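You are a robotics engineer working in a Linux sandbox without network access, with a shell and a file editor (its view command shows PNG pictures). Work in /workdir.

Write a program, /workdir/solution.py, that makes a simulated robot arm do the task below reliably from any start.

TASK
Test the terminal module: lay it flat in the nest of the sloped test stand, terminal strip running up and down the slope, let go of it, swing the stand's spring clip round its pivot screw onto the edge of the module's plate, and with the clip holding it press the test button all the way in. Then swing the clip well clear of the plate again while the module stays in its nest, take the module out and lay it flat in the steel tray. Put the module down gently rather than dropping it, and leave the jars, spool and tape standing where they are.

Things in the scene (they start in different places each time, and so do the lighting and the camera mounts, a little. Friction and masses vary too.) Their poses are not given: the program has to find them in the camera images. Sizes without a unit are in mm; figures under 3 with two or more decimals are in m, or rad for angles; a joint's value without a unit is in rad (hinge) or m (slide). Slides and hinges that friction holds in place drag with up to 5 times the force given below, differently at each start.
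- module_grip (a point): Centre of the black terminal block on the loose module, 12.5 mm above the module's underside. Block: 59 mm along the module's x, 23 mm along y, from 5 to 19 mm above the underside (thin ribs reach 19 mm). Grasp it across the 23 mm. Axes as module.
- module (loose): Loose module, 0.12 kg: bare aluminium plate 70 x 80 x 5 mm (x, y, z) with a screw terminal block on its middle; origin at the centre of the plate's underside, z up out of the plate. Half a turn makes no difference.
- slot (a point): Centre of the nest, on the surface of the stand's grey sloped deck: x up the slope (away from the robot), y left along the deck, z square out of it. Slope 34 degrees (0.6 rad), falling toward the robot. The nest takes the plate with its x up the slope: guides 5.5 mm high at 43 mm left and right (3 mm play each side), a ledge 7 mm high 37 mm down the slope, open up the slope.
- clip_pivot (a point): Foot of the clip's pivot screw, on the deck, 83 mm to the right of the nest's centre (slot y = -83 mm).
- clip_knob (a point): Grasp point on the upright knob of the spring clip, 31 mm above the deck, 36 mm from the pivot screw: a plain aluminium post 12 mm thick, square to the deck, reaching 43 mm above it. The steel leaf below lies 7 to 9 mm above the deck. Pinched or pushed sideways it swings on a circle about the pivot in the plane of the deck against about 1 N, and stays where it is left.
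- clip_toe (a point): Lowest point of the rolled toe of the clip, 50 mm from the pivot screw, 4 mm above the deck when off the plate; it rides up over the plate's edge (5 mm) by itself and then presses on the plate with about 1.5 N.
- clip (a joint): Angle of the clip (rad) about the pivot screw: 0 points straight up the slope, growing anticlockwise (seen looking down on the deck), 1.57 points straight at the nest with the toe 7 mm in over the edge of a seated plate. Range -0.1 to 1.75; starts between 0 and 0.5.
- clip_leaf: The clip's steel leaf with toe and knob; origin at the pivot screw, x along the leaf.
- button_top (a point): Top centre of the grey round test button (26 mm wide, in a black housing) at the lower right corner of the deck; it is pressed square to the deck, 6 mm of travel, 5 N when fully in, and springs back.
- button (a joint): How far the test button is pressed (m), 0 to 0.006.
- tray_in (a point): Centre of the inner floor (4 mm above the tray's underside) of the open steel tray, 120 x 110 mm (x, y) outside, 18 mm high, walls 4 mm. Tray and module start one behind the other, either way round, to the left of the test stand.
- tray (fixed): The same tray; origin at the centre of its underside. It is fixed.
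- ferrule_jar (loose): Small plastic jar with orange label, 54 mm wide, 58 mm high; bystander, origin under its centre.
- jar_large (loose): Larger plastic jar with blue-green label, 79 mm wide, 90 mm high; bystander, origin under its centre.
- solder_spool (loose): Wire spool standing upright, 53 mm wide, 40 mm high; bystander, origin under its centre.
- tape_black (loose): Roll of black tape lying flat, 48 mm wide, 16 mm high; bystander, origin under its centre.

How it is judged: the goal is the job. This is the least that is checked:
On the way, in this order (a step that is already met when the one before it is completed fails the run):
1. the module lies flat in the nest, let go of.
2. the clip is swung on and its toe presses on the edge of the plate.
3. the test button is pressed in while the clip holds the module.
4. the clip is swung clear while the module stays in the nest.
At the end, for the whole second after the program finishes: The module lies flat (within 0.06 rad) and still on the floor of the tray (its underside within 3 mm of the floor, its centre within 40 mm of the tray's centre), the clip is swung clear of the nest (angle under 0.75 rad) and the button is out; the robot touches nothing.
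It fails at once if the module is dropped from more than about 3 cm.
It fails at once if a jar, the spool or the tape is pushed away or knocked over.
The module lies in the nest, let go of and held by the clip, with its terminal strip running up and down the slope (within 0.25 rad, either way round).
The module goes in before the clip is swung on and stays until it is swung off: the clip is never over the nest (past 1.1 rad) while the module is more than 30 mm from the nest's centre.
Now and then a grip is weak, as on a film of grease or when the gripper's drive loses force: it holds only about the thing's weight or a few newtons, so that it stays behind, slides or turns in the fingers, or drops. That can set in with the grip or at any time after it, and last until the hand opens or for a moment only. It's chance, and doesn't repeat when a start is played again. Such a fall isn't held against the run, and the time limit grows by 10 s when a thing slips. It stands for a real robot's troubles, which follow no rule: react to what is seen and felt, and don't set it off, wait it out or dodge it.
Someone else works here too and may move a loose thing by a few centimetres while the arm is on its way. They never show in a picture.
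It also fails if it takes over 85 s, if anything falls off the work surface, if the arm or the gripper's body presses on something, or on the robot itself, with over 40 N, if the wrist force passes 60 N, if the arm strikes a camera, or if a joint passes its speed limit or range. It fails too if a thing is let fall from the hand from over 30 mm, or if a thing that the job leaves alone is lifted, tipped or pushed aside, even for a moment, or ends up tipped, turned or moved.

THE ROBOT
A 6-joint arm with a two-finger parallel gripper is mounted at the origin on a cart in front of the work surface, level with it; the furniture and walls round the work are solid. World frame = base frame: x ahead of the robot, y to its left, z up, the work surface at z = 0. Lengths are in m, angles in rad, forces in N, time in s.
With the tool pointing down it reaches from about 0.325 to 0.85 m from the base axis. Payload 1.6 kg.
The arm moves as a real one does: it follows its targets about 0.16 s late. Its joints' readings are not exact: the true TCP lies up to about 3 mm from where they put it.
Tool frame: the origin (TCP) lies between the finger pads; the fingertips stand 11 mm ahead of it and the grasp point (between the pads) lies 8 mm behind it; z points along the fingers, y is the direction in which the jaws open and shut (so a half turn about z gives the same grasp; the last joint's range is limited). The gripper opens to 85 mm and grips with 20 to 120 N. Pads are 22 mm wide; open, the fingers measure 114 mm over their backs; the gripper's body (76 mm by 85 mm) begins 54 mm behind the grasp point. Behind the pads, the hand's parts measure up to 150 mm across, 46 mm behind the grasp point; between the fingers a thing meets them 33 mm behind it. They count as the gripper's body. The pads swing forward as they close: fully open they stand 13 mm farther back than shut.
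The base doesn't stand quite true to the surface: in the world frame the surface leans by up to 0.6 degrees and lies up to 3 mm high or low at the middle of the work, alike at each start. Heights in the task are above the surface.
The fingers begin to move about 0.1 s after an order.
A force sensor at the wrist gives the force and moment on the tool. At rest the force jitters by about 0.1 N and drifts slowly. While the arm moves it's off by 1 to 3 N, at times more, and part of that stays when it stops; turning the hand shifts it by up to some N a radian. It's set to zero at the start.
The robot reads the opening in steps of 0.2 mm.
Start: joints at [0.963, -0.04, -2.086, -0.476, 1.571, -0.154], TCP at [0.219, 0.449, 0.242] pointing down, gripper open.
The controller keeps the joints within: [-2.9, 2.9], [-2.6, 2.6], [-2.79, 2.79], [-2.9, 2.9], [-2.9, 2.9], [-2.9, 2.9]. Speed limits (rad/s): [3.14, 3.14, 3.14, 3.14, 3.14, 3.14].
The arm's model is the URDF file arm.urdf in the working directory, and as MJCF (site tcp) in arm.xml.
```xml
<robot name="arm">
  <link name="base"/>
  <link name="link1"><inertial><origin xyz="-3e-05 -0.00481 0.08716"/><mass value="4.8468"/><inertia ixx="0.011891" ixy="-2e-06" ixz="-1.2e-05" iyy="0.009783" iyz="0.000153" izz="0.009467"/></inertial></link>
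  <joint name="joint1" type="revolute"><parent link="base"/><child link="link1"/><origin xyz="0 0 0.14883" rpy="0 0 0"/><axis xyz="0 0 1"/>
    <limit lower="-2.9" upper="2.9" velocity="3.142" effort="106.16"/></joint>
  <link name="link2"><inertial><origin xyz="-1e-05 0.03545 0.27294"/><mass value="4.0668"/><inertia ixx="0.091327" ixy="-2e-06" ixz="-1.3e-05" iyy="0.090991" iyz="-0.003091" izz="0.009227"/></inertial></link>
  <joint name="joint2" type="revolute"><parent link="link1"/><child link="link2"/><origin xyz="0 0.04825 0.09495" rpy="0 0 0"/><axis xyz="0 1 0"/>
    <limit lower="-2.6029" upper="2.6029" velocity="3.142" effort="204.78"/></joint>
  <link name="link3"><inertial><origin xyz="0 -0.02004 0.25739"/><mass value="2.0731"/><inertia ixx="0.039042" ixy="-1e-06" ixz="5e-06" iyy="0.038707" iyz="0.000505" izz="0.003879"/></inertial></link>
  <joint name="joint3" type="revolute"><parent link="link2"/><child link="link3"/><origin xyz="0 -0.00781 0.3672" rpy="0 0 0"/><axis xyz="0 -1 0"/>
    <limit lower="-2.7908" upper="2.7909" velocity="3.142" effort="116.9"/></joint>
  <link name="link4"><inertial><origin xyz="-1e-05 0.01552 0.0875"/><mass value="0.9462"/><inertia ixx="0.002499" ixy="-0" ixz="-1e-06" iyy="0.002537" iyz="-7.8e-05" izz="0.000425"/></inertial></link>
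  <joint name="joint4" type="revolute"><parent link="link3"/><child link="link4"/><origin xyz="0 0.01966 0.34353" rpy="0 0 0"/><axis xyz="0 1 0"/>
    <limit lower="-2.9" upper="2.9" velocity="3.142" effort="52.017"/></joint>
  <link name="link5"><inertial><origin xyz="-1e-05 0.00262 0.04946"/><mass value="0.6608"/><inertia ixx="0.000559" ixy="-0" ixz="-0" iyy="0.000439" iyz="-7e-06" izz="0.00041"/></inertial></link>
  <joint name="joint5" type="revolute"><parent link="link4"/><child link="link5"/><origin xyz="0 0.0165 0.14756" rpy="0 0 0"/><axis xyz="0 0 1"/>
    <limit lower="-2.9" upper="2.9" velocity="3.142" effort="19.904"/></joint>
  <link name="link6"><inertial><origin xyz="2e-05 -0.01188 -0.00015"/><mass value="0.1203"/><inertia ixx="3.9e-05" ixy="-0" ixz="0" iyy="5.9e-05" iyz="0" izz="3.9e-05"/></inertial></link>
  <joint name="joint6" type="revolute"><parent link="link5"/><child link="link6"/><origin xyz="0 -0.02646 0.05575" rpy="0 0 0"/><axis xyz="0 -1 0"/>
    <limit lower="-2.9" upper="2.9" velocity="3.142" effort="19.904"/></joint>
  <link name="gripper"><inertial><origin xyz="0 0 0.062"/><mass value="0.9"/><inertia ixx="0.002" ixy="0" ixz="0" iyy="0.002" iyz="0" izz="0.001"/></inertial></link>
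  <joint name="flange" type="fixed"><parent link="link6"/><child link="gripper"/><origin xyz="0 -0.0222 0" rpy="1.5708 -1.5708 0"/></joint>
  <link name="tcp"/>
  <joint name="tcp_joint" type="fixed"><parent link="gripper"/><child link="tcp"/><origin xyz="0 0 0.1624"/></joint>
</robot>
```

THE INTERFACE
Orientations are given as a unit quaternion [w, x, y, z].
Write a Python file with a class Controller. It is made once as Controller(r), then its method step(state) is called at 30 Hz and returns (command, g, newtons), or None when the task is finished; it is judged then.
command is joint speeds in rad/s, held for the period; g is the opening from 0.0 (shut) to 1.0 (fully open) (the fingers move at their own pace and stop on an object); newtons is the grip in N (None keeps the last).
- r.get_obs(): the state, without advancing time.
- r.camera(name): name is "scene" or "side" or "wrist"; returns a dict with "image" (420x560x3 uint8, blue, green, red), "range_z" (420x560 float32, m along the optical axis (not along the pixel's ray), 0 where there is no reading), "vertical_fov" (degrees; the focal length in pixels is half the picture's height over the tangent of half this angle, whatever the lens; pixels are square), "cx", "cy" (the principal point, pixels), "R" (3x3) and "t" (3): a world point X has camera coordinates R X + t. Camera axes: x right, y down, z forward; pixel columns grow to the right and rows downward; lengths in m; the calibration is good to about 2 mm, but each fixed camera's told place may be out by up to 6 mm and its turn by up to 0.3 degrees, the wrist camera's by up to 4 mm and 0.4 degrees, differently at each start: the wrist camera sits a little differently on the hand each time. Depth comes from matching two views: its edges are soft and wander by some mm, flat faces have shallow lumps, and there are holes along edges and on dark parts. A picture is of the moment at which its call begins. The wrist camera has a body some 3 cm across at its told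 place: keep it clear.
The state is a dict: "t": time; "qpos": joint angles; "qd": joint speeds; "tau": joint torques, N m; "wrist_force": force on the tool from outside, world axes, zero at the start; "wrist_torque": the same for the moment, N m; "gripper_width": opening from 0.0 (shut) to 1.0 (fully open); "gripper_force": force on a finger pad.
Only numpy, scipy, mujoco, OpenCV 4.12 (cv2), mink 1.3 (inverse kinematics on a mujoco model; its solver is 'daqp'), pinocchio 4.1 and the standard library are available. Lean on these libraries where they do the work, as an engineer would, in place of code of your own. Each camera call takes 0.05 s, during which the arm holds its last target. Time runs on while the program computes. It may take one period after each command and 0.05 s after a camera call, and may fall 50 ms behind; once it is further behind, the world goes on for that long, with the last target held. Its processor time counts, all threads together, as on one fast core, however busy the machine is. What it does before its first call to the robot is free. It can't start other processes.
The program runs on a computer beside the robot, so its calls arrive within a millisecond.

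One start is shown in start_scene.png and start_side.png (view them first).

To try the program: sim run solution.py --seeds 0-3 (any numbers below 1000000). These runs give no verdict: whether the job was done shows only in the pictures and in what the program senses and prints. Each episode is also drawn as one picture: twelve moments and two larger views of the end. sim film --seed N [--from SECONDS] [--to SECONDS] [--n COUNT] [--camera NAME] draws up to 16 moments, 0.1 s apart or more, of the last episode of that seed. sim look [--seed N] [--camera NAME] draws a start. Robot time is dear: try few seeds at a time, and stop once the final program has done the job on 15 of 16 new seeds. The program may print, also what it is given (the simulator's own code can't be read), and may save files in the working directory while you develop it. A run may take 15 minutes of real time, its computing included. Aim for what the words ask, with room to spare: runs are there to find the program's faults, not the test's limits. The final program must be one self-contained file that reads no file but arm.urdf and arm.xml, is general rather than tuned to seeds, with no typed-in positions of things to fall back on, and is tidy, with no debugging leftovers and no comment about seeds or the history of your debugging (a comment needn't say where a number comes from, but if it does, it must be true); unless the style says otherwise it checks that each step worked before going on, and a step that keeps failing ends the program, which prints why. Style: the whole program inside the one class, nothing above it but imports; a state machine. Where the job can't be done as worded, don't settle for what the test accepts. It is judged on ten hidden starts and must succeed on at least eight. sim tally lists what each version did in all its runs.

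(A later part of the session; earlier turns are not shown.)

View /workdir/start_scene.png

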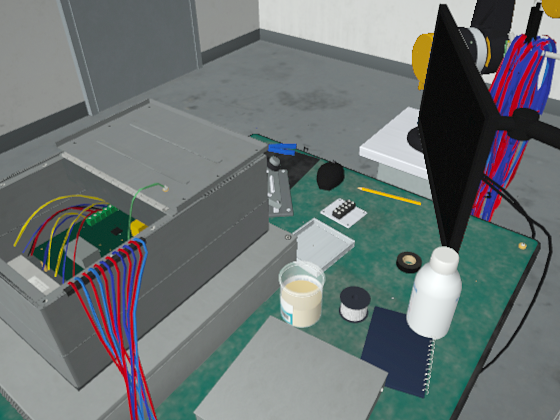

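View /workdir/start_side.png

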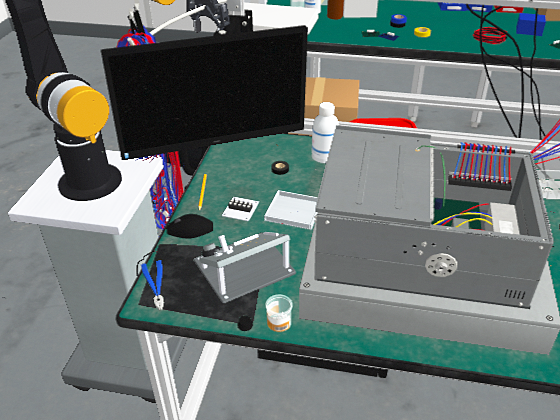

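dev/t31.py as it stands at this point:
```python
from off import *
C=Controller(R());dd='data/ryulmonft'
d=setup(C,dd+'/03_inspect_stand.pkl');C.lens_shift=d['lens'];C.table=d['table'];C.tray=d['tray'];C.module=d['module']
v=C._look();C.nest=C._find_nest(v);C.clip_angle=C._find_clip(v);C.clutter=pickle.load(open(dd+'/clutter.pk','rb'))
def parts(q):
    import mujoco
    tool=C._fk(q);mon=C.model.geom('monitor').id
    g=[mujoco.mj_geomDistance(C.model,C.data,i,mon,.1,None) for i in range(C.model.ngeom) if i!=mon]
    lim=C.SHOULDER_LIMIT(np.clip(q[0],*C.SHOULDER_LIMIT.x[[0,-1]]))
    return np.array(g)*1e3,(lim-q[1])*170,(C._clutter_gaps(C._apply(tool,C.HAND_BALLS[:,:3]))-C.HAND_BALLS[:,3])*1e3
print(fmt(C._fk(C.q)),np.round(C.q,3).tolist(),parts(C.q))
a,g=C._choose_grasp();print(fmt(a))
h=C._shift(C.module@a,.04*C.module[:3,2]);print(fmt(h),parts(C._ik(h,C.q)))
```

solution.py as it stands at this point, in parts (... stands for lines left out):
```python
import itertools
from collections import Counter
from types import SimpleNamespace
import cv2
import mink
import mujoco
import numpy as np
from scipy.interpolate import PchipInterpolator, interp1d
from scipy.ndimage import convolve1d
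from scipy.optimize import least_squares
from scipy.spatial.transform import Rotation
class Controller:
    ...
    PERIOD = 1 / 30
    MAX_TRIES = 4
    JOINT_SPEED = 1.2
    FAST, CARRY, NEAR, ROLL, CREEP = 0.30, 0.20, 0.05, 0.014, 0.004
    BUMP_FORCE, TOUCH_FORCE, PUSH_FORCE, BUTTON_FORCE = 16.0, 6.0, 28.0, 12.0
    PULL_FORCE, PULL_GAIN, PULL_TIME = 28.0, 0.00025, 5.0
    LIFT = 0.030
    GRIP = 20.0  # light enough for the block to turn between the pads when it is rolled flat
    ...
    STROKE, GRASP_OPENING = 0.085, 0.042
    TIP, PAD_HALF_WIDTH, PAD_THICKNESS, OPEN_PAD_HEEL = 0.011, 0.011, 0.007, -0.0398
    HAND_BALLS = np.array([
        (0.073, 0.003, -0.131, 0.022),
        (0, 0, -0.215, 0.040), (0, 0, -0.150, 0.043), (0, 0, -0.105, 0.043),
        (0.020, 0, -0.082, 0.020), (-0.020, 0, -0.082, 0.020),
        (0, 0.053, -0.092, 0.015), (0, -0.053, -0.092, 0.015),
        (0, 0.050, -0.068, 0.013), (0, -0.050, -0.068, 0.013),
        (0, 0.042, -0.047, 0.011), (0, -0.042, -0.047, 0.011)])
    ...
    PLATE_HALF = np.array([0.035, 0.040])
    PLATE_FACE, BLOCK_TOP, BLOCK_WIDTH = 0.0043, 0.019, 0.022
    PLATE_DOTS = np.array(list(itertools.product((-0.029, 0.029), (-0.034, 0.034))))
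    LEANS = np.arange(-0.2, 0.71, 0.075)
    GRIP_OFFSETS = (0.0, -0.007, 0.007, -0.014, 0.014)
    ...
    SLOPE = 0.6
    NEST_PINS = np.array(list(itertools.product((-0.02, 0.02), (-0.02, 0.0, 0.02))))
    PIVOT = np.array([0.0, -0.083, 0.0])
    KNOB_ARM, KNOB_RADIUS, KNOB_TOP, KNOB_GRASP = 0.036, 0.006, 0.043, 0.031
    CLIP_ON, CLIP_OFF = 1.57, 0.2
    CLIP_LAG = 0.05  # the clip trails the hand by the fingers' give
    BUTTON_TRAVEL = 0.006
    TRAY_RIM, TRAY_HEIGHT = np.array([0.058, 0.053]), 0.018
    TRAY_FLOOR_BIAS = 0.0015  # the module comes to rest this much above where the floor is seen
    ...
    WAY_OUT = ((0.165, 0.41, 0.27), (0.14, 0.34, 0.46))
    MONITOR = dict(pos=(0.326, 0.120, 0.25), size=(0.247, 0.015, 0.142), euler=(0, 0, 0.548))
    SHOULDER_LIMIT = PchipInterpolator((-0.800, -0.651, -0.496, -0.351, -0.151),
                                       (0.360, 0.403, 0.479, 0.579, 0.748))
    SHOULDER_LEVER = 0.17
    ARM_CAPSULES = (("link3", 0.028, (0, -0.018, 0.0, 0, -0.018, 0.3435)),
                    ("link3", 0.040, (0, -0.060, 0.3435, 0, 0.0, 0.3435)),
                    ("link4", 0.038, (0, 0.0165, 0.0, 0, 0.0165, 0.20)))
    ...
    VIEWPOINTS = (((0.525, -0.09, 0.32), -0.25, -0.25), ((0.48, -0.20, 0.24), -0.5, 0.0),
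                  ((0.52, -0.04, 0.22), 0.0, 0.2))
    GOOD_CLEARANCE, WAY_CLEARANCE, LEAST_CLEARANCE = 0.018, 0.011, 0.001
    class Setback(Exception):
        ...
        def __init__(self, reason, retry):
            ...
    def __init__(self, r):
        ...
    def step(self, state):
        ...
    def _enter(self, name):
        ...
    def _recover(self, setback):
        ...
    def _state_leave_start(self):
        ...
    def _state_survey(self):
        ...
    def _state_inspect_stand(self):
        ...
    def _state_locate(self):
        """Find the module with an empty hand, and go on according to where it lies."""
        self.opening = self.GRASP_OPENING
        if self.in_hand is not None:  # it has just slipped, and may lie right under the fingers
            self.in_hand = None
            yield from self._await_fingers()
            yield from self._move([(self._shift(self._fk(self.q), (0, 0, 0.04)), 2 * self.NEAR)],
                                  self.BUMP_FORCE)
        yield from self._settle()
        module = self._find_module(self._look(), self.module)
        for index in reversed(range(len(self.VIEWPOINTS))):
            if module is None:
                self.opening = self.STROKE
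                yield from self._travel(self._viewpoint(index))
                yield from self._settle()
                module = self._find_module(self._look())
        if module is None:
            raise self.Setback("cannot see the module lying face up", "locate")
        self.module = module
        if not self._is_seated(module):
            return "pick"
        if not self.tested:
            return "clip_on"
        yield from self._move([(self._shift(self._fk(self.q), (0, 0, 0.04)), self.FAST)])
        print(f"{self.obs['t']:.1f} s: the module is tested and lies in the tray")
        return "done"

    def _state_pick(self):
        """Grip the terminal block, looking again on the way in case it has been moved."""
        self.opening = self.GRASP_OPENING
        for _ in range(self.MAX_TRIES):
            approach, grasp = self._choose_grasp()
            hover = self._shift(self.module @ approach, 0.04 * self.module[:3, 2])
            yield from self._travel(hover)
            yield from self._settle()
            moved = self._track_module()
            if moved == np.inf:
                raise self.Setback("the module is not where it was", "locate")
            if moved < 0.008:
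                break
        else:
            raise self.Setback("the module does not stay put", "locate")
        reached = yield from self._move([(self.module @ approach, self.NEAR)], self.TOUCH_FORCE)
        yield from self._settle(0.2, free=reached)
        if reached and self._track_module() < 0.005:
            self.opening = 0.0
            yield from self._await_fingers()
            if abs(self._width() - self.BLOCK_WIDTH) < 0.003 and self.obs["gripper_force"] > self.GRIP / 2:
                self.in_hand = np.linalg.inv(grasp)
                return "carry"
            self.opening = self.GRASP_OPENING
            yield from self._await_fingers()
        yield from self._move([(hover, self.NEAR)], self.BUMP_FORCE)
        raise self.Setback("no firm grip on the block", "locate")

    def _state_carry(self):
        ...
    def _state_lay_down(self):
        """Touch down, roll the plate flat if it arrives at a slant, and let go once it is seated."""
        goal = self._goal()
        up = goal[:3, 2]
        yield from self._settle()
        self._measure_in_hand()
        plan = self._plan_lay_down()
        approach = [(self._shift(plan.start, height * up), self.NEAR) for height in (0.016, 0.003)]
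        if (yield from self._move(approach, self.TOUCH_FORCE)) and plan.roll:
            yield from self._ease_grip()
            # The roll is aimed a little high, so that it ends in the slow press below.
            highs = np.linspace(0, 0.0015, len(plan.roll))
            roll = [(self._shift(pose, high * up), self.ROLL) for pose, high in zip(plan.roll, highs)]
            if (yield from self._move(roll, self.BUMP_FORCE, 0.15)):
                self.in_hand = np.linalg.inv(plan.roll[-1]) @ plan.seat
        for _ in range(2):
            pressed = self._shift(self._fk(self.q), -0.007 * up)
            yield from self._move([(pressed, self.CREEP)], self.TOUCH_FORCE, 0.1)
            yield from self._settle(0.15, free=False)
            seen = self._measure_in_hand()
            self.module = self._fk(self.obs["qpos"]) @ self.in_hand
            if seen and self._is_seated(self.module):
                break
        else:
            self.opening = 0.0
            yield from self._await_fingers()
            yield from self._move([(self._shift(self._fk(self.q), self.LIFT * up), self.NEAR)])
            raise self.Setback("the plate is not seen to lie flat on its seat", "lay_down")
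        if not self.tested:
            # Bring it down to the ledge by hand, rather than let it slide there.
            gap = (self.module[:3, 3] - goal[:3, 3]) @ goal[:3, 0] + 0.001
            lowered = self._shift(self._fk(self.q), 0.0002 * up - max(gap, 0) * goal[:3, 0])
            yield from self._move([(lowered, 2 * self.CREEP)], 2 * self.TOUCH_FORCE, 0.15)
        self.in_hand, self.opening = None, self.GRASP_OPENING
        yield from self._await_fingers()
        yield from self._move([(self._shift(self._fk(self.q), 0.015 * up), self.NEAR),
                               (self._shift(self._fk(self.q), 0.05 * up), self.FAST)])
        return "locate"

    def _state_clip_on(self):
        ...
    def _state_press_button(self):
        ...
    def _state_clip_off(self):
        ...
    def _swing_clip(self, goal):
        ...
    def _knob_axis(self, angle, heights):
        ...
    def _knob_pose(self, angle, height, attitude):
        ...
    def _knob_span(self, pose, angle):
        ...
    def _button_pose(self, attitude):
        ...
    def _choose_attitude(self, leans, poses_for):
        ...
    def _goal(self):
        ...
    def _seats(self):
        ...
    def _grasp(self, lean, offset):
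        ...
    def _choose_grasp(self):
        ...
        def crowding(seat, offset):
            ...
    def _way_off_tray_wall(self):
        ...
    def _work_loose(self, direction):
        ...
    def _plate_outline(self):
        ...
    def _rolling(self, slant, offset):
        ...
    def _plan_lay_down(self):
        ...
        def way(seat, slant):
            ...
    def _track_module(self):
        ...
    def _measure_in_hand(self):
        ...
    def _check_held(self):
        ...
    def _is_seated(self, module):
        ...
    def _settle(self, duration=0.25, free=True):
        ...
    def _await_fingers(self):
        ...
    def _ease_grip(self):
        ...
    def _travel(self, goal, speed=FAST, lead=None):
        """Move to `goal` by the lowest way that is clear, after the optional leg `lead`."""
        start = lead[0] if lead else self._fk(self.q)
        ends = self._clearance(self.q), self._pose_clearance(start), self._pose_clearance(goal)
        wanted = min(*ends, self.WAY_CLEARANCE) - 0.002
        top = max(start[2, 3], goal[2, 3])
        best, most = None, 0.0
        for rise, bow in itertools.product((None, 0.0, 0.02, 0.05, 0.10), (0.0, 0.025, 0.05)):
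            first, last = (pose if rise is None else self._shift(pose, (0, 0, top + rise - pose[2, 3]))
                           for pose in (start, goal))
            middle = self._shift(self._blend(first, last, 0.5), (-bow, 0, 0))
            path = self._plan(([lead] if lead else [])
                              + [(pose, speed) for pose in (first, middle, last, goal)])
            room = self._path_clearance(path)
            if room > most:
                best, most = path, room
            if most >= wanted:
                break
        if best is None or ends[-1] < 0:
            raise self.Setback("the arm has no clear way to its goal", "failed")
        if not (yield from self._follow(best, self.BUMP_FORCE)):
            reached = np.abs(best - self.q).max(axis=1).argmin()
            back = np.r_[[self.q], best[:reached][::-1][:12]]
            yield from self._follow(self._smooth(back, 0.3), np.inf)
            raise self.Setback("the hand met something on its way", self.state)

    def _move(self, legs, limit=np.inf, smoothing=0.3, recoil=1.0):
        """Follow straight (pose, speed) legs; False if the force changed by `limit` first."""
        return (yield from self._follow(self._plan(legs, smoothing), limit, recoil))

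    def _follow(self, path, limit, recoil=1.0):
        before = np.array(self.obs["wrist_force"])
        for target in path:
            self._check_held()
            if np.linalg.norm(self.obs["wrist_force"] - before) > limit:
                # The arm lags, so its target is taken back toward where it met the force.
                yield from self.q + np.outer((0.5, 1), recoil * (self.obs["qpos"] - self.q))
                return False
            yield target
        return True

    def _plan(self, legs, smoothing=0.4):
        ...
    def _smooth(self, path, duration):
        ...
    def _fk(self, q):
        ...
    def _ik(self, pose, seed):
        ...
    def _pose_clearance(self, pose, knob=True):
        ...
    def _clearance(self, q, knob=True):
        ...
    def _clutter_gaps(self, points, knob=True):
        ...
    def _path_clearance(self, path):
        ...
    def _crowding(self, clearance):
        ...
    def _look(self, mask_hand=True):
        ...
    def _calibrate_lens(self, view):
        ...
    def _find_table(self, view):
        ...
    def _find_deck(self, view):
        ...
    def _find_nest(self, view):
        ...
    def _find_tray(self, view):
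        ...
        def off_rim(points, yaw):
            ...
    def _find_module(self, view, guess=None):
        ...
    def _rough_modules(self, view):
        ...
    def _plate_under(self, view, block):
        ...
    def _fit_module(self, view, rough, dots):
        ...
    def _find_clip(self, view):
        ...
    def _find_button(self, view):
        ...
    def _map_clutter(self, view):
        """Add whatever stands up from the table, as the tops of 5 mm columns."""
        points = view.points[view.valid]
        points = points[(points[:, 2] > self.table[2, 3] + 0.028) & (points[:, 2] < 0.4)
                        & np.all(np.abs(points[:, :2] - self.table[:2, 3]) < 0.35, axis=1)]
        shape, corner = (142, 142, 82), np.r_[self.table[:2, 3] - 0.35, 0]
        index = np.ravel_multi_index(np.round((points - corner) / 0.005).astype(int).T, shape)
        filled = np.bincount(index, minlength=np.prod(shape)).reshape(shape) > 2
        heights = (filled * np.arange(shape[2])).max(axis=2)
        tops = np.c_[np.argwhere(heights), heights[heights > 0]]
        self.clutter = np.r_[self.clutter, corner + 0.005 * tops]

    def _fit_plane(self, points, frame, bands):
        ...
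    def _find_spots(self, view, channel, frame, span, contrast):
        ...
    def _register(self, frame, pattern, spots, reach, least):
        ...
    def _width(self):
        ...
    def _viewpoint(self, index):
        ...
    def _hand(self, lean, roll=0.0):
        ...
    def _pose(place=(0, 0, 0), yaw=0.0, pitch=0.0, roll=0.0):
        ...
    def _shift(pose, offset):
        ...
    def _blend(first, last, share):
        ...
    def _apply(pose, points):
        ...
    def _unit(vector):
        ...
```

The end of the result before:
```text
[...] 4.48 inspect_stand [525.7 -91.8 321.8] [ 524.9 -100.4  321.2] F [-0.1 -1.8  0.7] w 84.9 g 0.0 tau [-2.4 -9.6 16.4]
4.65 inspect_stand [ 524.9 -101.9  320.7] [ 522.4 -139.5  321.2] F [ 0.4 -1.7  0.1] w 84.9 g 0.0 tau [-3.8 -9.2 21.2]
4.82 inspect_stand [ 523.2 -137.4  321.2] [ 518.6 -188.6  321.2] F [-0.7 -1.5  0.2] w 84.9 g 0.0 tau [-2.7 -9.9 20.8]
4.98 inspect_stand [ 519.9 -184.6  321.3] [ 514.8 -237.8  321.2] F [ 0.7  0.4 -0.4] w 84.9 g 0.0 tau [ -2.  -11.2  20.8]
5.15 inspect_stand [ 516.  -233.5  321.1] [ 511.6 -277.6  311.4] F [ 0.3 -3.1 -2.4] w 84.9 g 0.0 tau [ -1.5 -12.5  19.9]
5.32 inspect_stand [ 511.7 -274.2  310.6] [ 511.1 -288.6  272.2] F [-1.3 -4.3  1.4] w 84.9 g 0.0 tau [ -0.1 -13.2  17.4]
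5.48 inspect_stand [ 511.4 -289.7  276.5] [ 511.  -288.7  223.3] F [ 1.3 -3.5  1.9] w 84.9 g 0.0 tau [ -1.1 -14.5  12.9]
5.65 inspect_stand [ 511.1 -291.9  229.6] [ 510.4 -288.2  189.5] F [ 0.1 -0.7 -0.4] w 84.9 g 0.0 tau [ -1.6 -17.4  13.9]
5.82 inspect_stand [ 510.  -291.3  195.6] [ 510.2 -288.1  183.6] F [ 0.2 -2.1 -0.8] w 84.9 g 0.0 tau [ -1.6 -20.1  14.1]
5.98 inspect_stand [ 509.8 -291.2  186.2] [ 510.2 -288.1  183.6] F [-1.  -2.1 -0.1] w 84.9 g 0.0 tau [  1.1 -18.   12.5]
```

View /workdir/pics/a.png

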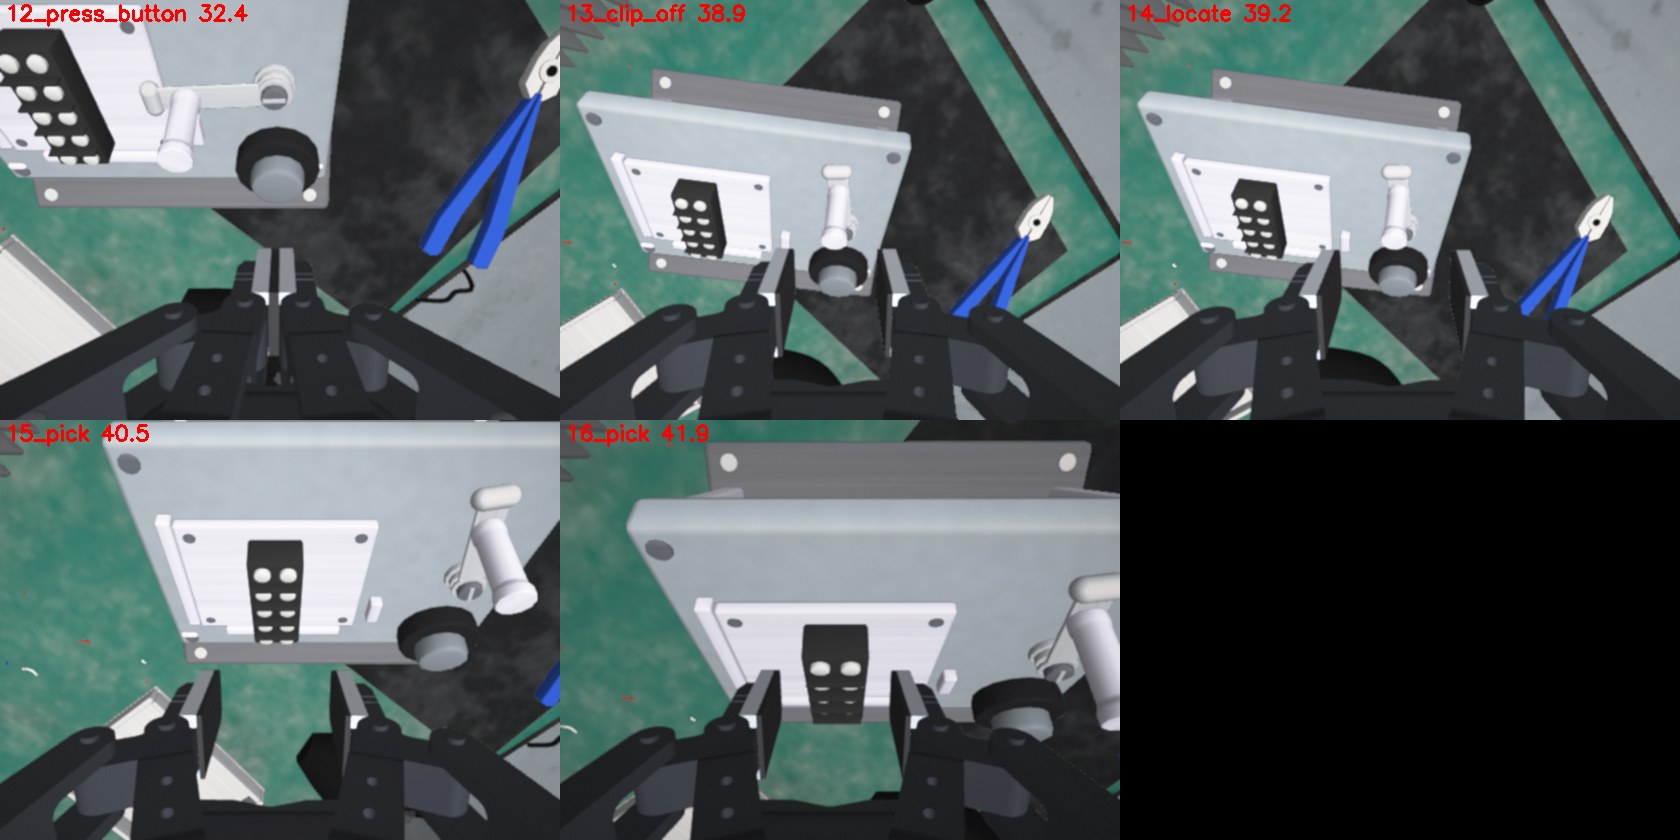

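```bash
cd /workdir && cat >> dev/t31.py <<'E'
import itertools,cv2
start=C._fk(C.q);goal=h;top=max(start[2,3],goal[2,3])
for rise,bow in itertools.product((None,0,.02,.05,.1),(0,.025,.05)):
    first,last=(p if rise is None else C._shift(p,(0,0,top+rise-p[2,3])) for p in (start,goal))
    mid=C._shift(C._blend(first,last,.5),(-bow,0,0))
    path=C._plan([(p,.3) for p in (first,mid,last,goal)]);c=[C._clearance(q) for q in path];q=path[np.argmin(c)]
    print(rise,bow,C._fk(q)[:3,3]*1e3,parts(q))
k=C.clutter[(C.clutter[:,2]>.13)&(C.clutter[:,0]<.66)];print(len(k));print(k[:60]*1e3)
im=np.zeros((700,700),np.uint8)
for x,y,z in C.clutter[np.argsort(C.clutter[:,2])]:cv2.circle(im,(int(350-(y+.1)*1000),int(350-(x-.55)*1000)),2,int(min(255,z*800)),-1)
cv2.imwrite('pics/b.png',np.hstack([cv2.applyColorMap(im,cv2.COLORMAP_TURBO),cv2.resize(pickle.load(open(dd+'/02_survey.pkl','rb'))['wrist']['image'],(933,700))]))
E
cd dev && OMP_NUM_THREADS=1 python t31.py | cut -c1-220
```

View /workdir/pics/b.png

```text
[ 509.9 -290.9  185.1] [-0.723, -0.095, -3.14] [-0.647, 0.269, -2.004, -0.796, 1.565, 0.075] (array([100., 100., 100.]), np.float64(23.07447077116325), array([78., 60., 57., 57., 80., 80., 85., 85., 87., 87., 89., 89.]))
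[-13.9   0.   21.3] [0.0, 0.025, 3.142]
[549.2 -24.1  64.2] [-0.22, 0.036, 3.138] (array([52.2, 80.3, 55.4]), np.float64(43.31476613419119), array([14.5, 60. , 57. , 57. , 61.2, 80. , 46.7, 85. , 51.2, 79.7, 60.4, 72.5]))
None 0 [ 534.2 -130.8  112.5] (array([ 80.5, 100. , 100. ]), np.float64(36.4245501397786), array([ 33.9, -14.2, -16.4, -15.8,  26.8,  -9.3,  36. ,  52.1,  35.9,  51.3,  31.7,  46.1]))
None 0.025 [ 513.7 -133.8  113.9] (array([ 72.8, 100. ,  92.6]), np.float64(41.11138213187269), array([ 58.6, -33.9, -35.7, -34.8,   8.5,  -8.2,  40.7,  36.6,  40. ,  35.5,  34.4,  29.6]))
None 0.05 [ 499.7 -120.6  108. ] (array([62.2, 96.4, 76.8]), np.float64(45.972883764896224), array([ 41.3, -28. , -32. , -32.6,  -8.3,   9.4,  34.5,  43.1,  33.7,  41.9,  28. ,  35.8]))
0 0 [ 533.3 -136.5  185.1] (array([ 95.4, 100. , 100. ]), np.float64(62.203411410466266), array([ 74.7,  16. , -16.7, -15.9,  27.4, -11.9,  41.2,  47.8,  41. ,  47.2,  36.7,  42.2]))
0 0.025 [ 513.7 -134.7  185.1] (array([ 86.9, 100. ,  93.1]), np.float64(68.95909288626065), array([ 59.1,  10.5, -35.1, -34.2,   8.9,  -8.4,  41.5,  35.9,  40.8,  34.8,  35.2,  28.9]))
0 0.05 [ 499.9 -120.5  185.1] (array([77.6, 96.5, 76.9]), np.float64(77.98316876262058), array([ 41.5,  11.5, -32. , -32.7,  -8.1,   9.3,  34.3,  43.2,  33.5,  42. ,  27.8,  35.9]))
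0.02 0 [ 533.3 -136.5  205.1] (array([100., 100., 100.]), np.float64(68.36892881192377), array([ 77.3,  34.4, -16.2, -15.9,  27.4, -11.9,  41.1,  47.9,  41. ,  47.2,  36.7,  42.3]))
0.02 0.025 [ 513.8 -134.6  205.1] (array([ 93.7, 100. ,  94.6]), np.float64(75.39812181685126), array([ 59. ,  30.4, -33.7, -34.2,   8.9,  -8.4,  41.4,  36. ,  40.7,  34.9,  35.1,  29. ]))
0.02 0.05 [ 500.  -120.4  205.2] (array([85.1, 98.2, 78.9]), np.float64(84.58949010585191), array([ 41.5,  31.1, -30.8, -32.6,  -8.1,   9.3,  34.2,  43.4,  33.4,  42.2,  27.7,  36.1]))
0.05 0 [ 533.3 -136.6  235.1] (array([100., 100., 100.]), np.float64(76.38078860175781), array([ 78. ,  60. ,   0.8, -15.9,  27.4, -11.9,  41.2,  47.8,  41.1,  47.2,  36.7,  42.2]))
0.05 0.025 [ 513.8 -134.6  235.1] (array([100., 100., 100.]), np.float64(83.72700543806387), array([ 60.9,  60. ,  -7.1, -34.2,   8.9,  -8.4,  41.4,  36. ,  40.8,  34.9,  35.2,  29. ]))
0.05 0.05 [ 500.  -120.4  235.2] (array([ 98.6, 100. ,  88. ]), np.float64(93.09842495410686), array([ 43.7,  60. ,  -6.2, -32.6,  -8.1,   9.3,  34.2,  43.4,  33.4,  42.2,  27.7,  36. ]))
0.1 0 [ 533.3 -136.7  285.1] (array([100., 100., 100.]), np.float64(86.63593911461271), array([78. , 60. , 46. ,  5.4, 30.5, -1.5, 47.7, 53.2, 41.3, 47.1, 36.9, 42.2]))
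0.1 0.025 [528.7 -87.7 285.1] (array([100., 100., 100.]), np.float64(102.58341403399635), array([78. , 60. , 54.1, 18.4, 36.4, 29.8, 14.9, 85. , -2.5, 82.7, -1.8, 76.5]))
0.1 0.05 [ 486.7 -165.3  285.2] (array([100., 100., 100.]), np.float64(94.53714471772122), array([ 78. ,  60. ,  51.7,  15. ,  29.1,  30.2,  83.9,  13.9,  79.3,  -4.6,  73.4, -10.2]))
64
[[ 505.9 -127.1  350. ]
 [ 645.9 -227.1  185. ]
 [ 645.9 -202.1  170. ]
 [ 645.9 -197.1  170. ]
 [ 645.9 -192.1  170. ]
 [ 645.9 -187.1  170. ]
 [ 645.9 -162.1  185. ]
 [ 645.9 -157.1  185. ]
 [ 650.9 -232.1  185. ]
 [ 650.9 -227.1  190. ]
 [ 650.9 -222.1  200. ]
 [ 650.9 -207.1  170. ]
 [ 650.9 -202.1  170. ]
 [ 650.9 -197.1  170. ]
 [ 650.9 -192.1  170. ]
 [ 650.9 -187.1  170. ]
 [ 650.9 -182.1  170. ]
 [ 650.9 -177.1  230. ]
 [ 650.9 -172.1  230. ]
 [ 650.9 -167.1  220. ]
 [ 650.9 -162.1  210. ]
 [ 650.9 -157.1  190. ]
 [ 650.9 -152.1  185. ]
 [ 655.9 -262.1  135. ]
 [ 655.9 -257.1  180. ]
 [ 655.9 -242.1  190. ]
 [ 655.9 -237.1  185. ]
 [ 655.9 -232.1  190. ]
 [ 655.9 -227.1  190. ]
 [ 655.9 -222.1  205. ]
 [ 655.9 -217.1  170. ]
 [ 655.9 -212.1  170. ]
 [ 655.9 -207.1  180. ]
 [ 655.9 -202.1  180. ]
 [ 655.9 -197.1  180. ]
 [ 655.9 -192.1  180. ]
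 [ 655.9 -187.1  180. ]
 [ 655.9 -182.1  230. ]
 [ 655.9 -177.1  230. ]
 [ 655.9 -172.1  230. ]
 [ 655.9 -167.1  230. ]
 [ 655.9 -162.1  230. ]
 [ 655.9 -157.1  235. ]
 [ 655.9 -152.1  240. ]
 [ 655.9 -147.1  240. ]
 [ 655.9 -142.1  240. ]
 [ 655.9 -137.1  210. ]
 [ 655.9 -132.1  250. ]
 [ 655.9 -127.1  250. ]
 [ 655.9 -122.1  250. ]
 [ 655.9 -117.1  250. ]
 [ 655.9 -112.1  235. ]
 [ 655.9 -107.1  235. ]
 [ 655.9 -102.1  205. ]
 [ 655.9  -97.1  260. ]
 [ 655.9  -92.1  260. ]
 [ 655.9  -87.1  275. ]
 [ 655.9  -82.1  280. ]
 [ 655.9  -77.1  280. ]
 [ 655.9  -72.1  280. ]]
```

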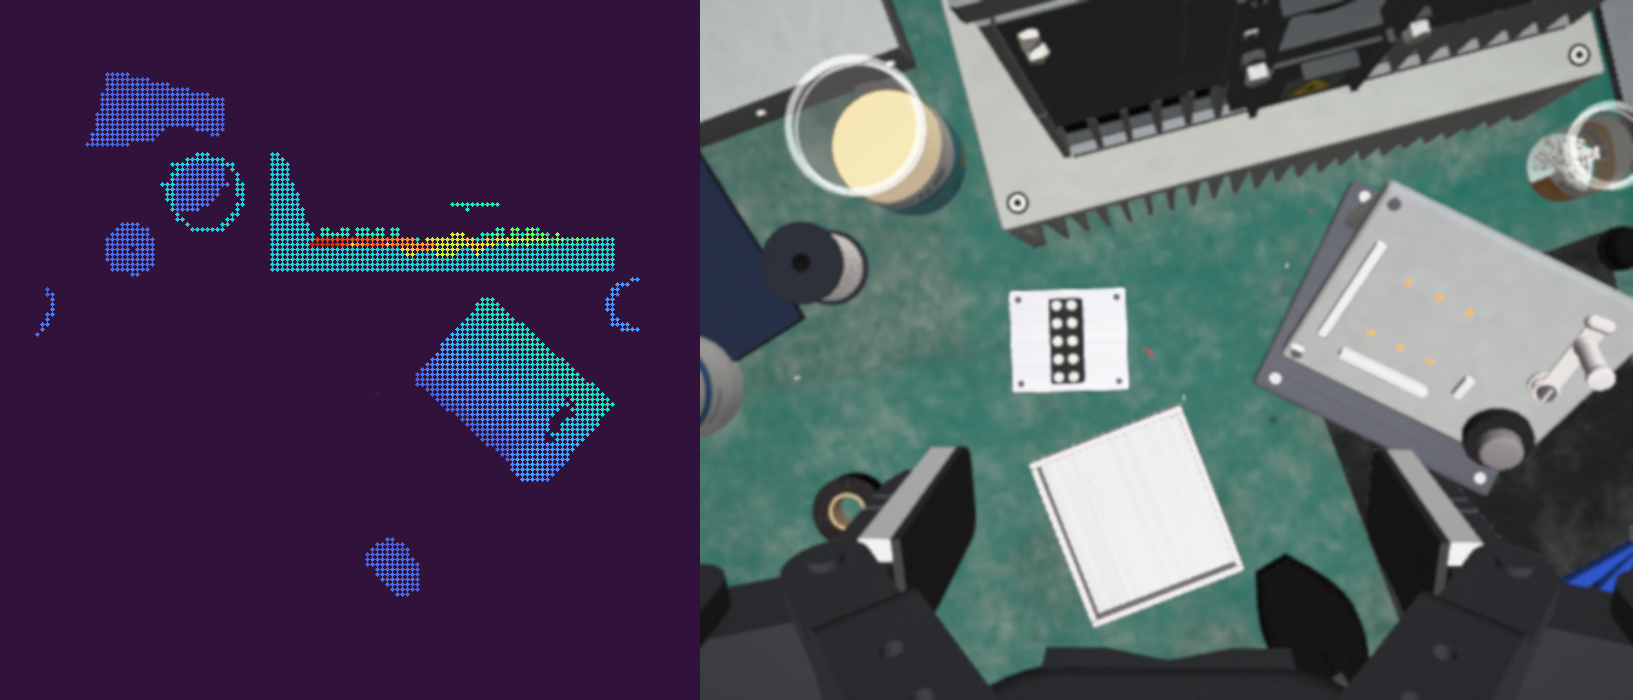

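```bash
cd /workdir && grep -n "_move(\|_follow(" solution.py | cut -c1-150 && python - <<'E'
s=open('solution.py').read()
def rep(a,b):
    global s
    assert s.count(a)==1,a
    s=s.replace(a,b)
rep('''        points = view.points[view.valid]
        points = points[(points[:, 2] > self.table[2, 3] + 0.028) & (points[:, 2] < 0.4)
''','''        points = view.points[view.valid]
        x, y, z = self._apply(np.linalg.inv(view.tool), points).T
        points = points[(np.hypot(x, y) > 0.1) | (z > self.TIP + 0.015)]  # well clear of the hand
        points = points[(points[:, 2] > self.table[2, 3] + 0.028) & (points[:, 2] < 0.4)
''')
rep('''        heights = (filled * np.arange(shape[2])).max(axis=2)
''','''        heights = np.uint8((filled * np.arange(shape[2])).max(axis=2))
        neighbours = cv2.dilate(heights, np.uint8([[1, 1, 1], [1, 0, 1], [1, 1, 1]]))
        heights = np.minimum(heights, neighbours + 1)  # a lone spike is noise
''')
rep('''            reached = np.abs(best - self.q).max(axis=1).argmin()
            back = np.r_[[self.q], best[:reached][::-1][:12]]
            yield from self._follow(self._smooth(back, 0.3), np.inf)
''','''            if self.in_hand is None:  # a carry backs off by lifting when it tries again
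                reached = np.abs(best - self.q).max(axis=1).argmin()
                back = np.r_[[self.q], best[:reached][::-1][:8]]
                yield from self._follow(self._smooth(back, 0.4), self.BUMP_FORCE)
''')
rep('''    def _move(self, legs, limit=np.inf, smoothing=0.3, recoil=1.0):
        """Follow straight (pose, speed) legs; False if the force changed by `limit` first."""
''','''    def _move(self, legs, limit=BUMP_FORCE, smoothing=0.3, recoil=1.0):
        """Follow straight (pose, speed) legs; False if the force built up by `limit` first."""
''')
rep('''            if np.linalg.norm(self.obs["wrist_force"] - before) > limit:
''','''            force = np.array(self.obs["wrist_force"])
            if np.linalg.norm(force - before) > limit and force @ force > before @ before:
''')
rep('''        approach = [(self._shift(plan.start, height * up), self.NEAR) for height in (0.016, 0.003)]
''','''        approach = [(self._shift(plan.start, 0.016 * up), self.NEAR),
                    (self._shift(plan.start, 0.003 * up), self.NEAR / 2)]
''')
rep('''            yield from self._move([(self._shift(self._fk(self.q), (0, 0, 0.04)), 2 * self.NEAR)],
                                  self.BUMP_FORCE)
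''','''            yield from self._move([(self._shift(self._fk(self.q), (0, 0, 0.04)), 2 * self.NEAR)])
''')
rep("yield from self._move([(hover, self.NEAR)], self.BUMP_FORCE)","yield from self._move([(hover, self.NEAR)])")
open('solution.py','w').write(s)
E
grep -h -E "lay_down \[" dev/all.log | tail -22 | cut -c1-60; grep lay_down data/rzt3h03de/log.txt | head -170 | awk 'NR%3==0' | cut -c1-105
```

```text
162:        if not (yield from self._follow(self._smooth(path, 0.45), self.BUMP_FORCE)):
178:            yield from self._move([(self._shift(self._fk(self.q), (-0.015, 0.015, -0.01)), self.NEAR)])
207:            yield from self._move([(self._shift(self._fk(self.q), (0, 0, 0.04)), 2 * self.NEAR)],
224:        yield from self._move([(self._shift(self._fk(self.q), (0, 0, 0.04)), self.FAST)])
243:        reached = yield from self._move([(self.module @ approach, self.NEAR)], self.TOUCH_FORCE)
253:        yield from self._move([(hover, self.NEAR)], self.BUMP_FORCE)
274:        if (yield from self._move(approach, self.TOUCH_FORCE)) and plan.roll:
279:            if (yield from self._move(roll, self.BUMP_FORCE, 0.15)):
283:            yield from self._move([(pressed, self.CREEP)], self.TOUCH_FORCE, 0.1)
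292:            yield from self._move([(self._shift(self._fk(self.q), self.LIFT * up), self.NEAR)])
298:            yield from self._move([(lowered, 2 * self.CREEP)], 2 * self.TOUCH_FORCE, 0.15)
301:        yield from self._move([(self._shift(self._fk(self.q), 0.015 * up), self.NEAR),
329:        yield from self._move([(self._shift(touch, 0.02 * up), 2 * self.NEAR)], self.TOUCH_FORCE)
330:        yield from self._move([(self._shift(touch, 0.002 * up), self.NEAR)], self.TOUCH_FORCE)
334:        stopped = not (yield from self._move(stroke, self.BUTTON_FORCE, 0.1, recoil=0.5))
338:        yield from self._move([(self._shift(touch, 0.01 * up), self.NEAR), (hover, 2 * self.NEAR)])
370:        if (yield from self._move([(centred[0], self.NEAR)], self.TOUCH_FORCE)):
372:            if (yield from self._move(arc, self.PUSH_FORCE, 0.25)):
374:                yield from self._move([(centred[-1], self.NEAR)], smoothing=0.2)
375:        yield from self._move([(self._fk(self.q) @ self._pose((0, 0, -0.05)), 2 * self.NEAR)])
502:        yield from self._move([(self._fk(self.obs["qpos"]), self.NEAR)])
625:        if not (yield from self._follow(best, self.BUMP_FORCE)):
628:            yield from self._follow(self._smooth(back, 0.3), np.inf)
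631:    def _move(self, legs, limit=np.inf, smoothing=0.3, recoil=1.0):
633:        return (yield from self._follow(self._plan(legs, smoothing), limit, recoil))
635:    def _follow(self, path, limit, recoil=1.0):
    45.7 lay_down [clr 46 Fmax 10] in goal [ 0.4 -0.1 -0.8] 
    15.1 lay_down [clr 11 Fmax 14] in goal [2.1 0.1 0.5] [0.
    45.1 lay_down [clr 13 Fmax 9] in goal [-6.4 -0.2  0.4] [
    19.9 lay_down [clr 12 Fmax 18] in goal [1.3 0.8 0.1] [0.
    53.4 lay_down [clr 38 Fmax 9] in goal [ 0.5 -0.  -0.2] [
    16.5 lay_down [clr 14 Fmax 15] in goal [2.5 0.2 0.9] [-0
    45.0 lay_down [clr 47 Fmax 8] in goal [ 0.5 -0.2 -0.1] [
    17.3 lay_down [clr 17 Fmax 17] in goal [2.3 0.1 0.4] [-0
    50.0 lay_down [clr 44 Fmax 8] in goal [ 0.6 -0.2  0.3] [
    15.4 lay_down [clr 16 Fmax 13] in goal [2.5 0.2 0.5] [-0
    45.8 lay_down [clr 18 Fmax 10] in goal [ 0.8 -0.4 -1.5] 
    18.2 lay_down [clr 8 Fmax 18] in goal [ 2.3 -0.1  0.3] [
    47.0 lay_down [clr 42 Fmax 10] in goal [0.5 0.1 0. ] [0.
    15.4 lay_down [clr 16 Fmax 17] in goal [2.4 0.3 0.2] [-0
    45.4 lay_down [clr 20 Fmax 10] in goal [-6.2 -0.3 -1.1] 
    19.4 lay_down [clr 13 Fmax 17] in goal [1.8 0.4 0.7] [0.
    15.1 lay_down [clr 17 Fmax 15] in goal [ 2.5 -0.2  0.3] 
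    44.4 lay_down [clr 18 Fmax 10] in goal [ 1.1 -0.2  1. ] 
    15.9 lay_down [clr 16 Fmax 16] in goal [2.5 0.2 0.1] [-0
    46.4 lay_down [clr 18 Fmax 10] in goal [ 0.9 -0.5 -0.7] 
    16.6 lay_down [clr 14 Fmax 20] in goal [ 2.6 -0.1  0.7] 
    44.8 lay_down [clr 32 Fmax 10] in goal [ 0.4 -0.  -0.1] 
11.27 lay_down [ 459.6 -204.3  125.1] [ 461.4 -205.3  126.9] F [-1.5  0.6 -0.8] w 22.1 g 23.9 tau [ -1.1 
11.37 lay_down [ 460.3 -205.5  126.1] [ 461.4 -205.3  126.9] F [-2.1  1.6 -1.4] w 22.1 g 23.9 tau [ -1.5 
11.47 lay_down [ 460.8 -205.7  126.5] [ 461.1 -205.5  126.7] F [-1.4  1.1 -1.8] w 22.1 g 23.9 tau [ -1.3 
11.62 lay_down [ 461.3 -205.5  126.8] [ 461.3 -205.7  126.3] F [-1.1  1.1 -1.4] w 22.1 g 23.9 tau [ -0.9 
11.72 lay_down [ 461.7 -205.2  127.1] [ 462.7 -206.8  124.1] F [-1.4  1.4 -1.9] w 22.1 g 23.9 tau [ -1.4 
11.82 lay_down [ 463.2 -205.   126.7] [ 464.9 -208.5  120.5] F [-1.8  2.1 -0.6] w 22.1 g 23.9 tau [ -1.7 
11.92 lay_down [ 464.6 -206.4  124. ] [ 467.1 -210.3  116.7] F [-1.6  2.1 -0.6] w 22.1 g 23.9 tau [ -1.8 
12.02 lay_down [ 466.3 -208.3  120.2] [ 469.2 -212.1  112.8] F [-2.2  1.6 -1.3] w 22.1 g 23.9 tau [ -1.8 
12.12 lay_down [ 468.1 -210.3  116.2] [ 471.2 -213.8  108.9] F [-1.7  1.5 -2.4] w 22.1 g 23.9 tau [ -1.7 
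12.22 lay_down [ 470.1 -212.3  112.3] [ 472.7 -215.1  105.9] F [-2.   1.9 -1.6] w 22.1 g 23.9 tau [ -1.7 
12.32 lay_down [ 471.8 -214.   108.6] [ 473.1 -215.5  104.9] F [-2.6  0.9 -1.8] w 22.1 g 23.9 tau [ -1.6 
12.42 lay_down [ 472.8 -215.   106.2] [ 473.1 -215.5  104.9] F [-2.2  1.  -1.1] w 22.1 g 23.9 tau [ -1.6 
12.52 lay_down [ 473.3 -215.5  105.4] [ 473.1 -215.5  104.9] F [-1.6  1.8 -1.4] w 22.1 g 23.9 tau [ -1.7 
12.62 lay_down [ 473.5 -215.6  105.2] [ 473.1 -215.5  104.9] F [-1.9  1.  -1.2] w 22.1 g 23.9 tau [ -1.7 
12.72 lay_down [ 473.5 -215.7  105.1] [ 473.1 -215.5  104.9] F [-1.8  1.4 -1.1] w 22.5 g 11.3 tau [ -1.7 
12.82 lay_down [ 473.5 -215.7  105.1] [ 473.1 -215.6  104.9] F [-1.8  1.3 -1. ] w 22.5 g 10.7 tau [ -1.7 
12.92 lay_down [ 473.5 -215.7  105. ] [ 473.5 -215.9  104.1] F [-1.7  1.2 -1. ] w 22.5 g 10.7 tau [ -1.8 
13.02 lay_down [ 473.7 -215.8  104.7] [ 474.1 -216.4  103. ] F [-1.5  1.5 -0.7] w 22.5 g 10.7 tau [ -2.  
13.12 lay_down [ 474.1 -216.2  103.9] [ 474.2 -216.5  101.7] F [-1.9  1.5 -1.2] w 22.5 g 10.7 tau [ -1.8 
13.22 lay_down [ 474.4 -216.5  102.8] [ 474.  -216.3  100.4] F [-2.9  2.   0.2] w 22.5 g 10.9 tau [ -1.9 
13.32 lay_down [ 474.9 -216.8  102.1] [ 473.7 -216.    99. ] F [-4.4  3.6  2.4] w 22.5 g 11.1 tau [ -1.7 
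13.42 lay_down [ 475.3 -217.   101.4] [ 473.4 -215.8   97.7] F [-4.   3.1  2.6] w 22.5 g 11.1 tau [ -1.6 
13.52 lay_down [ 475.1 -216.9  100.1] [ 473.2 -215.6   96.3] F [-2.6  1.9  2.4] w 22.5 g 11.1 tau [ -1.4 
13.62 lay_down [ 474.4 -216.5   98.3] [ 473.  -215.4   94.9] F [-3.3  1.9  1.8] w 22.5 g 11.2 tau [ -1.2 
13.72 lay_down [ 473.9 -216.1   96.6] [ 472.8 -215.3   93.6] F [-2.5  1.7  2. ] w 22.5 g 11.2 tau [ -0.9 
13.82 lay_down [ 473.5 -215.9   95. ] [ 472.7 -215.2   92.2] F [-2.8  2.3  1.9] w 22.5 g 11.2 tau [ -0.6 
13.92 lay_down [ 473.3 -215.7   93.5] [ 472.6 -215.1   90.8] F [-3.5  2.3  1.9] w 22.5 g 11.3 tau [ -0.4 
14.02 lay_down [ 473.1 -215.6   92.1] [ 472.5 -215.    89.4] F [-3.1  2.3  2.4] w 22.5 g 11.3 tau [ -0.1 
14.12 lay_down [ 472.9 -215.5   90.7] [ 472.5 -215.    88. ] F [-2.2  2.3  2.4] w 22.5 g 11.3 tau [  0.3 
14.22 lay_down [ 472.8 -215.5   89.2] [ 472.5 -215.    86.6] F [-2.6  2.2  2.2] w 22.5 g 11.4 tau [  0.6 
14.32 lay_down [ 472.8 -215.4   87.8] [ 472.5 -215.    85.7] F [-3.1  2.1  2.4] w 22.5 g 11.4 tau [  0.9 
14.42 lay_down [ 472.7 -215.4   86.6] [ 472.5 -215.    85.7] F [-3.3  2.2  1.9] w 22.5 g 11.4 tau [  1.2 
14.52 lay_down [ 472.7 -215.4   86. ] [ 472.6 -215.1   85.5] F [-2.6  2.   2. ] w 22.5 g 11.4 tau [  1.5 
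14.62 lay_down [ 472.7 -215.4   85.7] [ 472.8 -215.2   85.1] F [-2.9  1.9  2.3] w 22.5 g 11.5 tau [  1.5 
14.72 lay_down [ 472.8 -215.4   85.3] [ 472.9 -215.4   84.8] F [-2.9  2.   2.2] w 22.5 g 11.5 tau [  1.5 
14.82 lay_down [ 472.8 -215.4   85.1] [ 472.9 -215.4   84.8] F [-8.4  5.5  9.8] w 22.5 g 12.2 tau [  1.1 
14.92 lay_down [ 472.8 -215.4   85. ] [ 472.8 -215.4   85.1] F [-11.6   7.7  13.4] w 22.5 g 12.6 tau [  0
15.02 lay_down [ 472.8 -215.4   85. ] [ 472.8 -215.4   85.1] F [-11.4   7.3  13. ] w 22.5 g 12.5 tau [  0
15.17 lay_down [ 472.8 -215.4   85. ] [ 472.6 -215.2   84.9] F [-11.4   7.4  13. ] w 22.5 g 12.5 tau [  0
15.27 lay_down [ 472.8 -215.4   85. ] [ 472.1 -214.8   84.5] F [-11.1   7.4  12.5] w 22.5 g 12.5 tau [  0
15.37 lay_down [ 472.8 -215.4   85. ] [ 471.6 -214.3   84.1] F [-7.5  4.9  9.1] w 22.5 g 12.1 tau [  1.1 
15.47 lay_down [ 472.7 -215.2   85. ] [ 472.  -214.6   84.4] F [-3.4  2.6  5.2] w 22.5 g 11.7 tau [  1.4 
15.57 lay_down [ 472.4 -214.8   84.6] [ 472.7 -215.2   85. ] F [-4.1  3.   4.2] w 22.5 g 11.6 tau [  1.4 
15.67 lay_down [ 472.3 -214.8   84.4] [ 472.7 -215.2   85. ] F [-2.2  1.2  0.2] w 26.1 g 0.0 tau [  1.3 -
15.77 lay_down [ 472.2 -214.8   84.2] [ 472.7 -215.2   85. ] F [-1.6  1.   0.2] w 40.5 g 0.0 tau [  1.3 -
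15.87 lay_down [ 472.3 -214.9   84.2] [ 472.7 -215.2   85. ] F [-1.8  1.1  0.2] w 42.1 g 0.0 tau [  1.3 -
15.97 lay_down [ 472.6 -215.1   84.5] [ 472.6 -215.2   85.1] F [-1.6  1.2  0.1] w 42.1 g 0.0 tau [  1.3 -
16.07 lay_down [ 472.8 -215.2   84.7] [ 471.8 -214.4   86.8] F [-1.6  0.9 -0.1] w 42.1 g 0.0 tau [  1.4 -
16.17 lay_down [ 472.5 -215.    84.8] [ 470.  -212.9   90.3] F [-1.8  0.8 -0.2] w 42.1 g 0.0 tau [  1.9 -
16.27 lay_down [ 472.2 -214.8   87.8] [ 467.8 -210.9   94.8] F [-2.   1.5 -0.6] w 42.1 g 0.0 tau [  1.7 -
16.37 lay_down [ 470.2 -213.2   91.6] [ 462.4 -206.2  105.7] F [-1.9 -0.1  0.3] w 42.1 g 0.0 tau [  1.7 -
16.47 lay_down [ 466.2 -210.6   98.1] [ 454.6 -199.4  120.8] F [-2.8  0.4 -0.6] w 42.1 g 0.0 tau [  1.7 -
16.57 lay_down [ 460.2 -206.3  110.2] [ 451.7 -196.9  126.3] F [-0.7  1.5 -0.4] w 42.1 g 0.0 tau [  1.6 -
41.23 lay_down [440.8 -17.4  62.6] [440.9 -15.1  61.4] F [-1.5  1.9 -0.8] w 22.1 g 23.5 tau [  0.3 -21.  
41.33 lay_down [440.6 -15.4  61.9] [440.9 -15.1  61.4] F [-1.7  0.5 -0.6] w 22.1 g 23.5 tau [  1.1 -20.6 
41.43 lay_down [440.6 -15.1  61.6] [440.9 -15.1  61.4] F [-1.6  0.6 -0.6] w 22.1 g 23.5 tau [  1.4 -20.4
```

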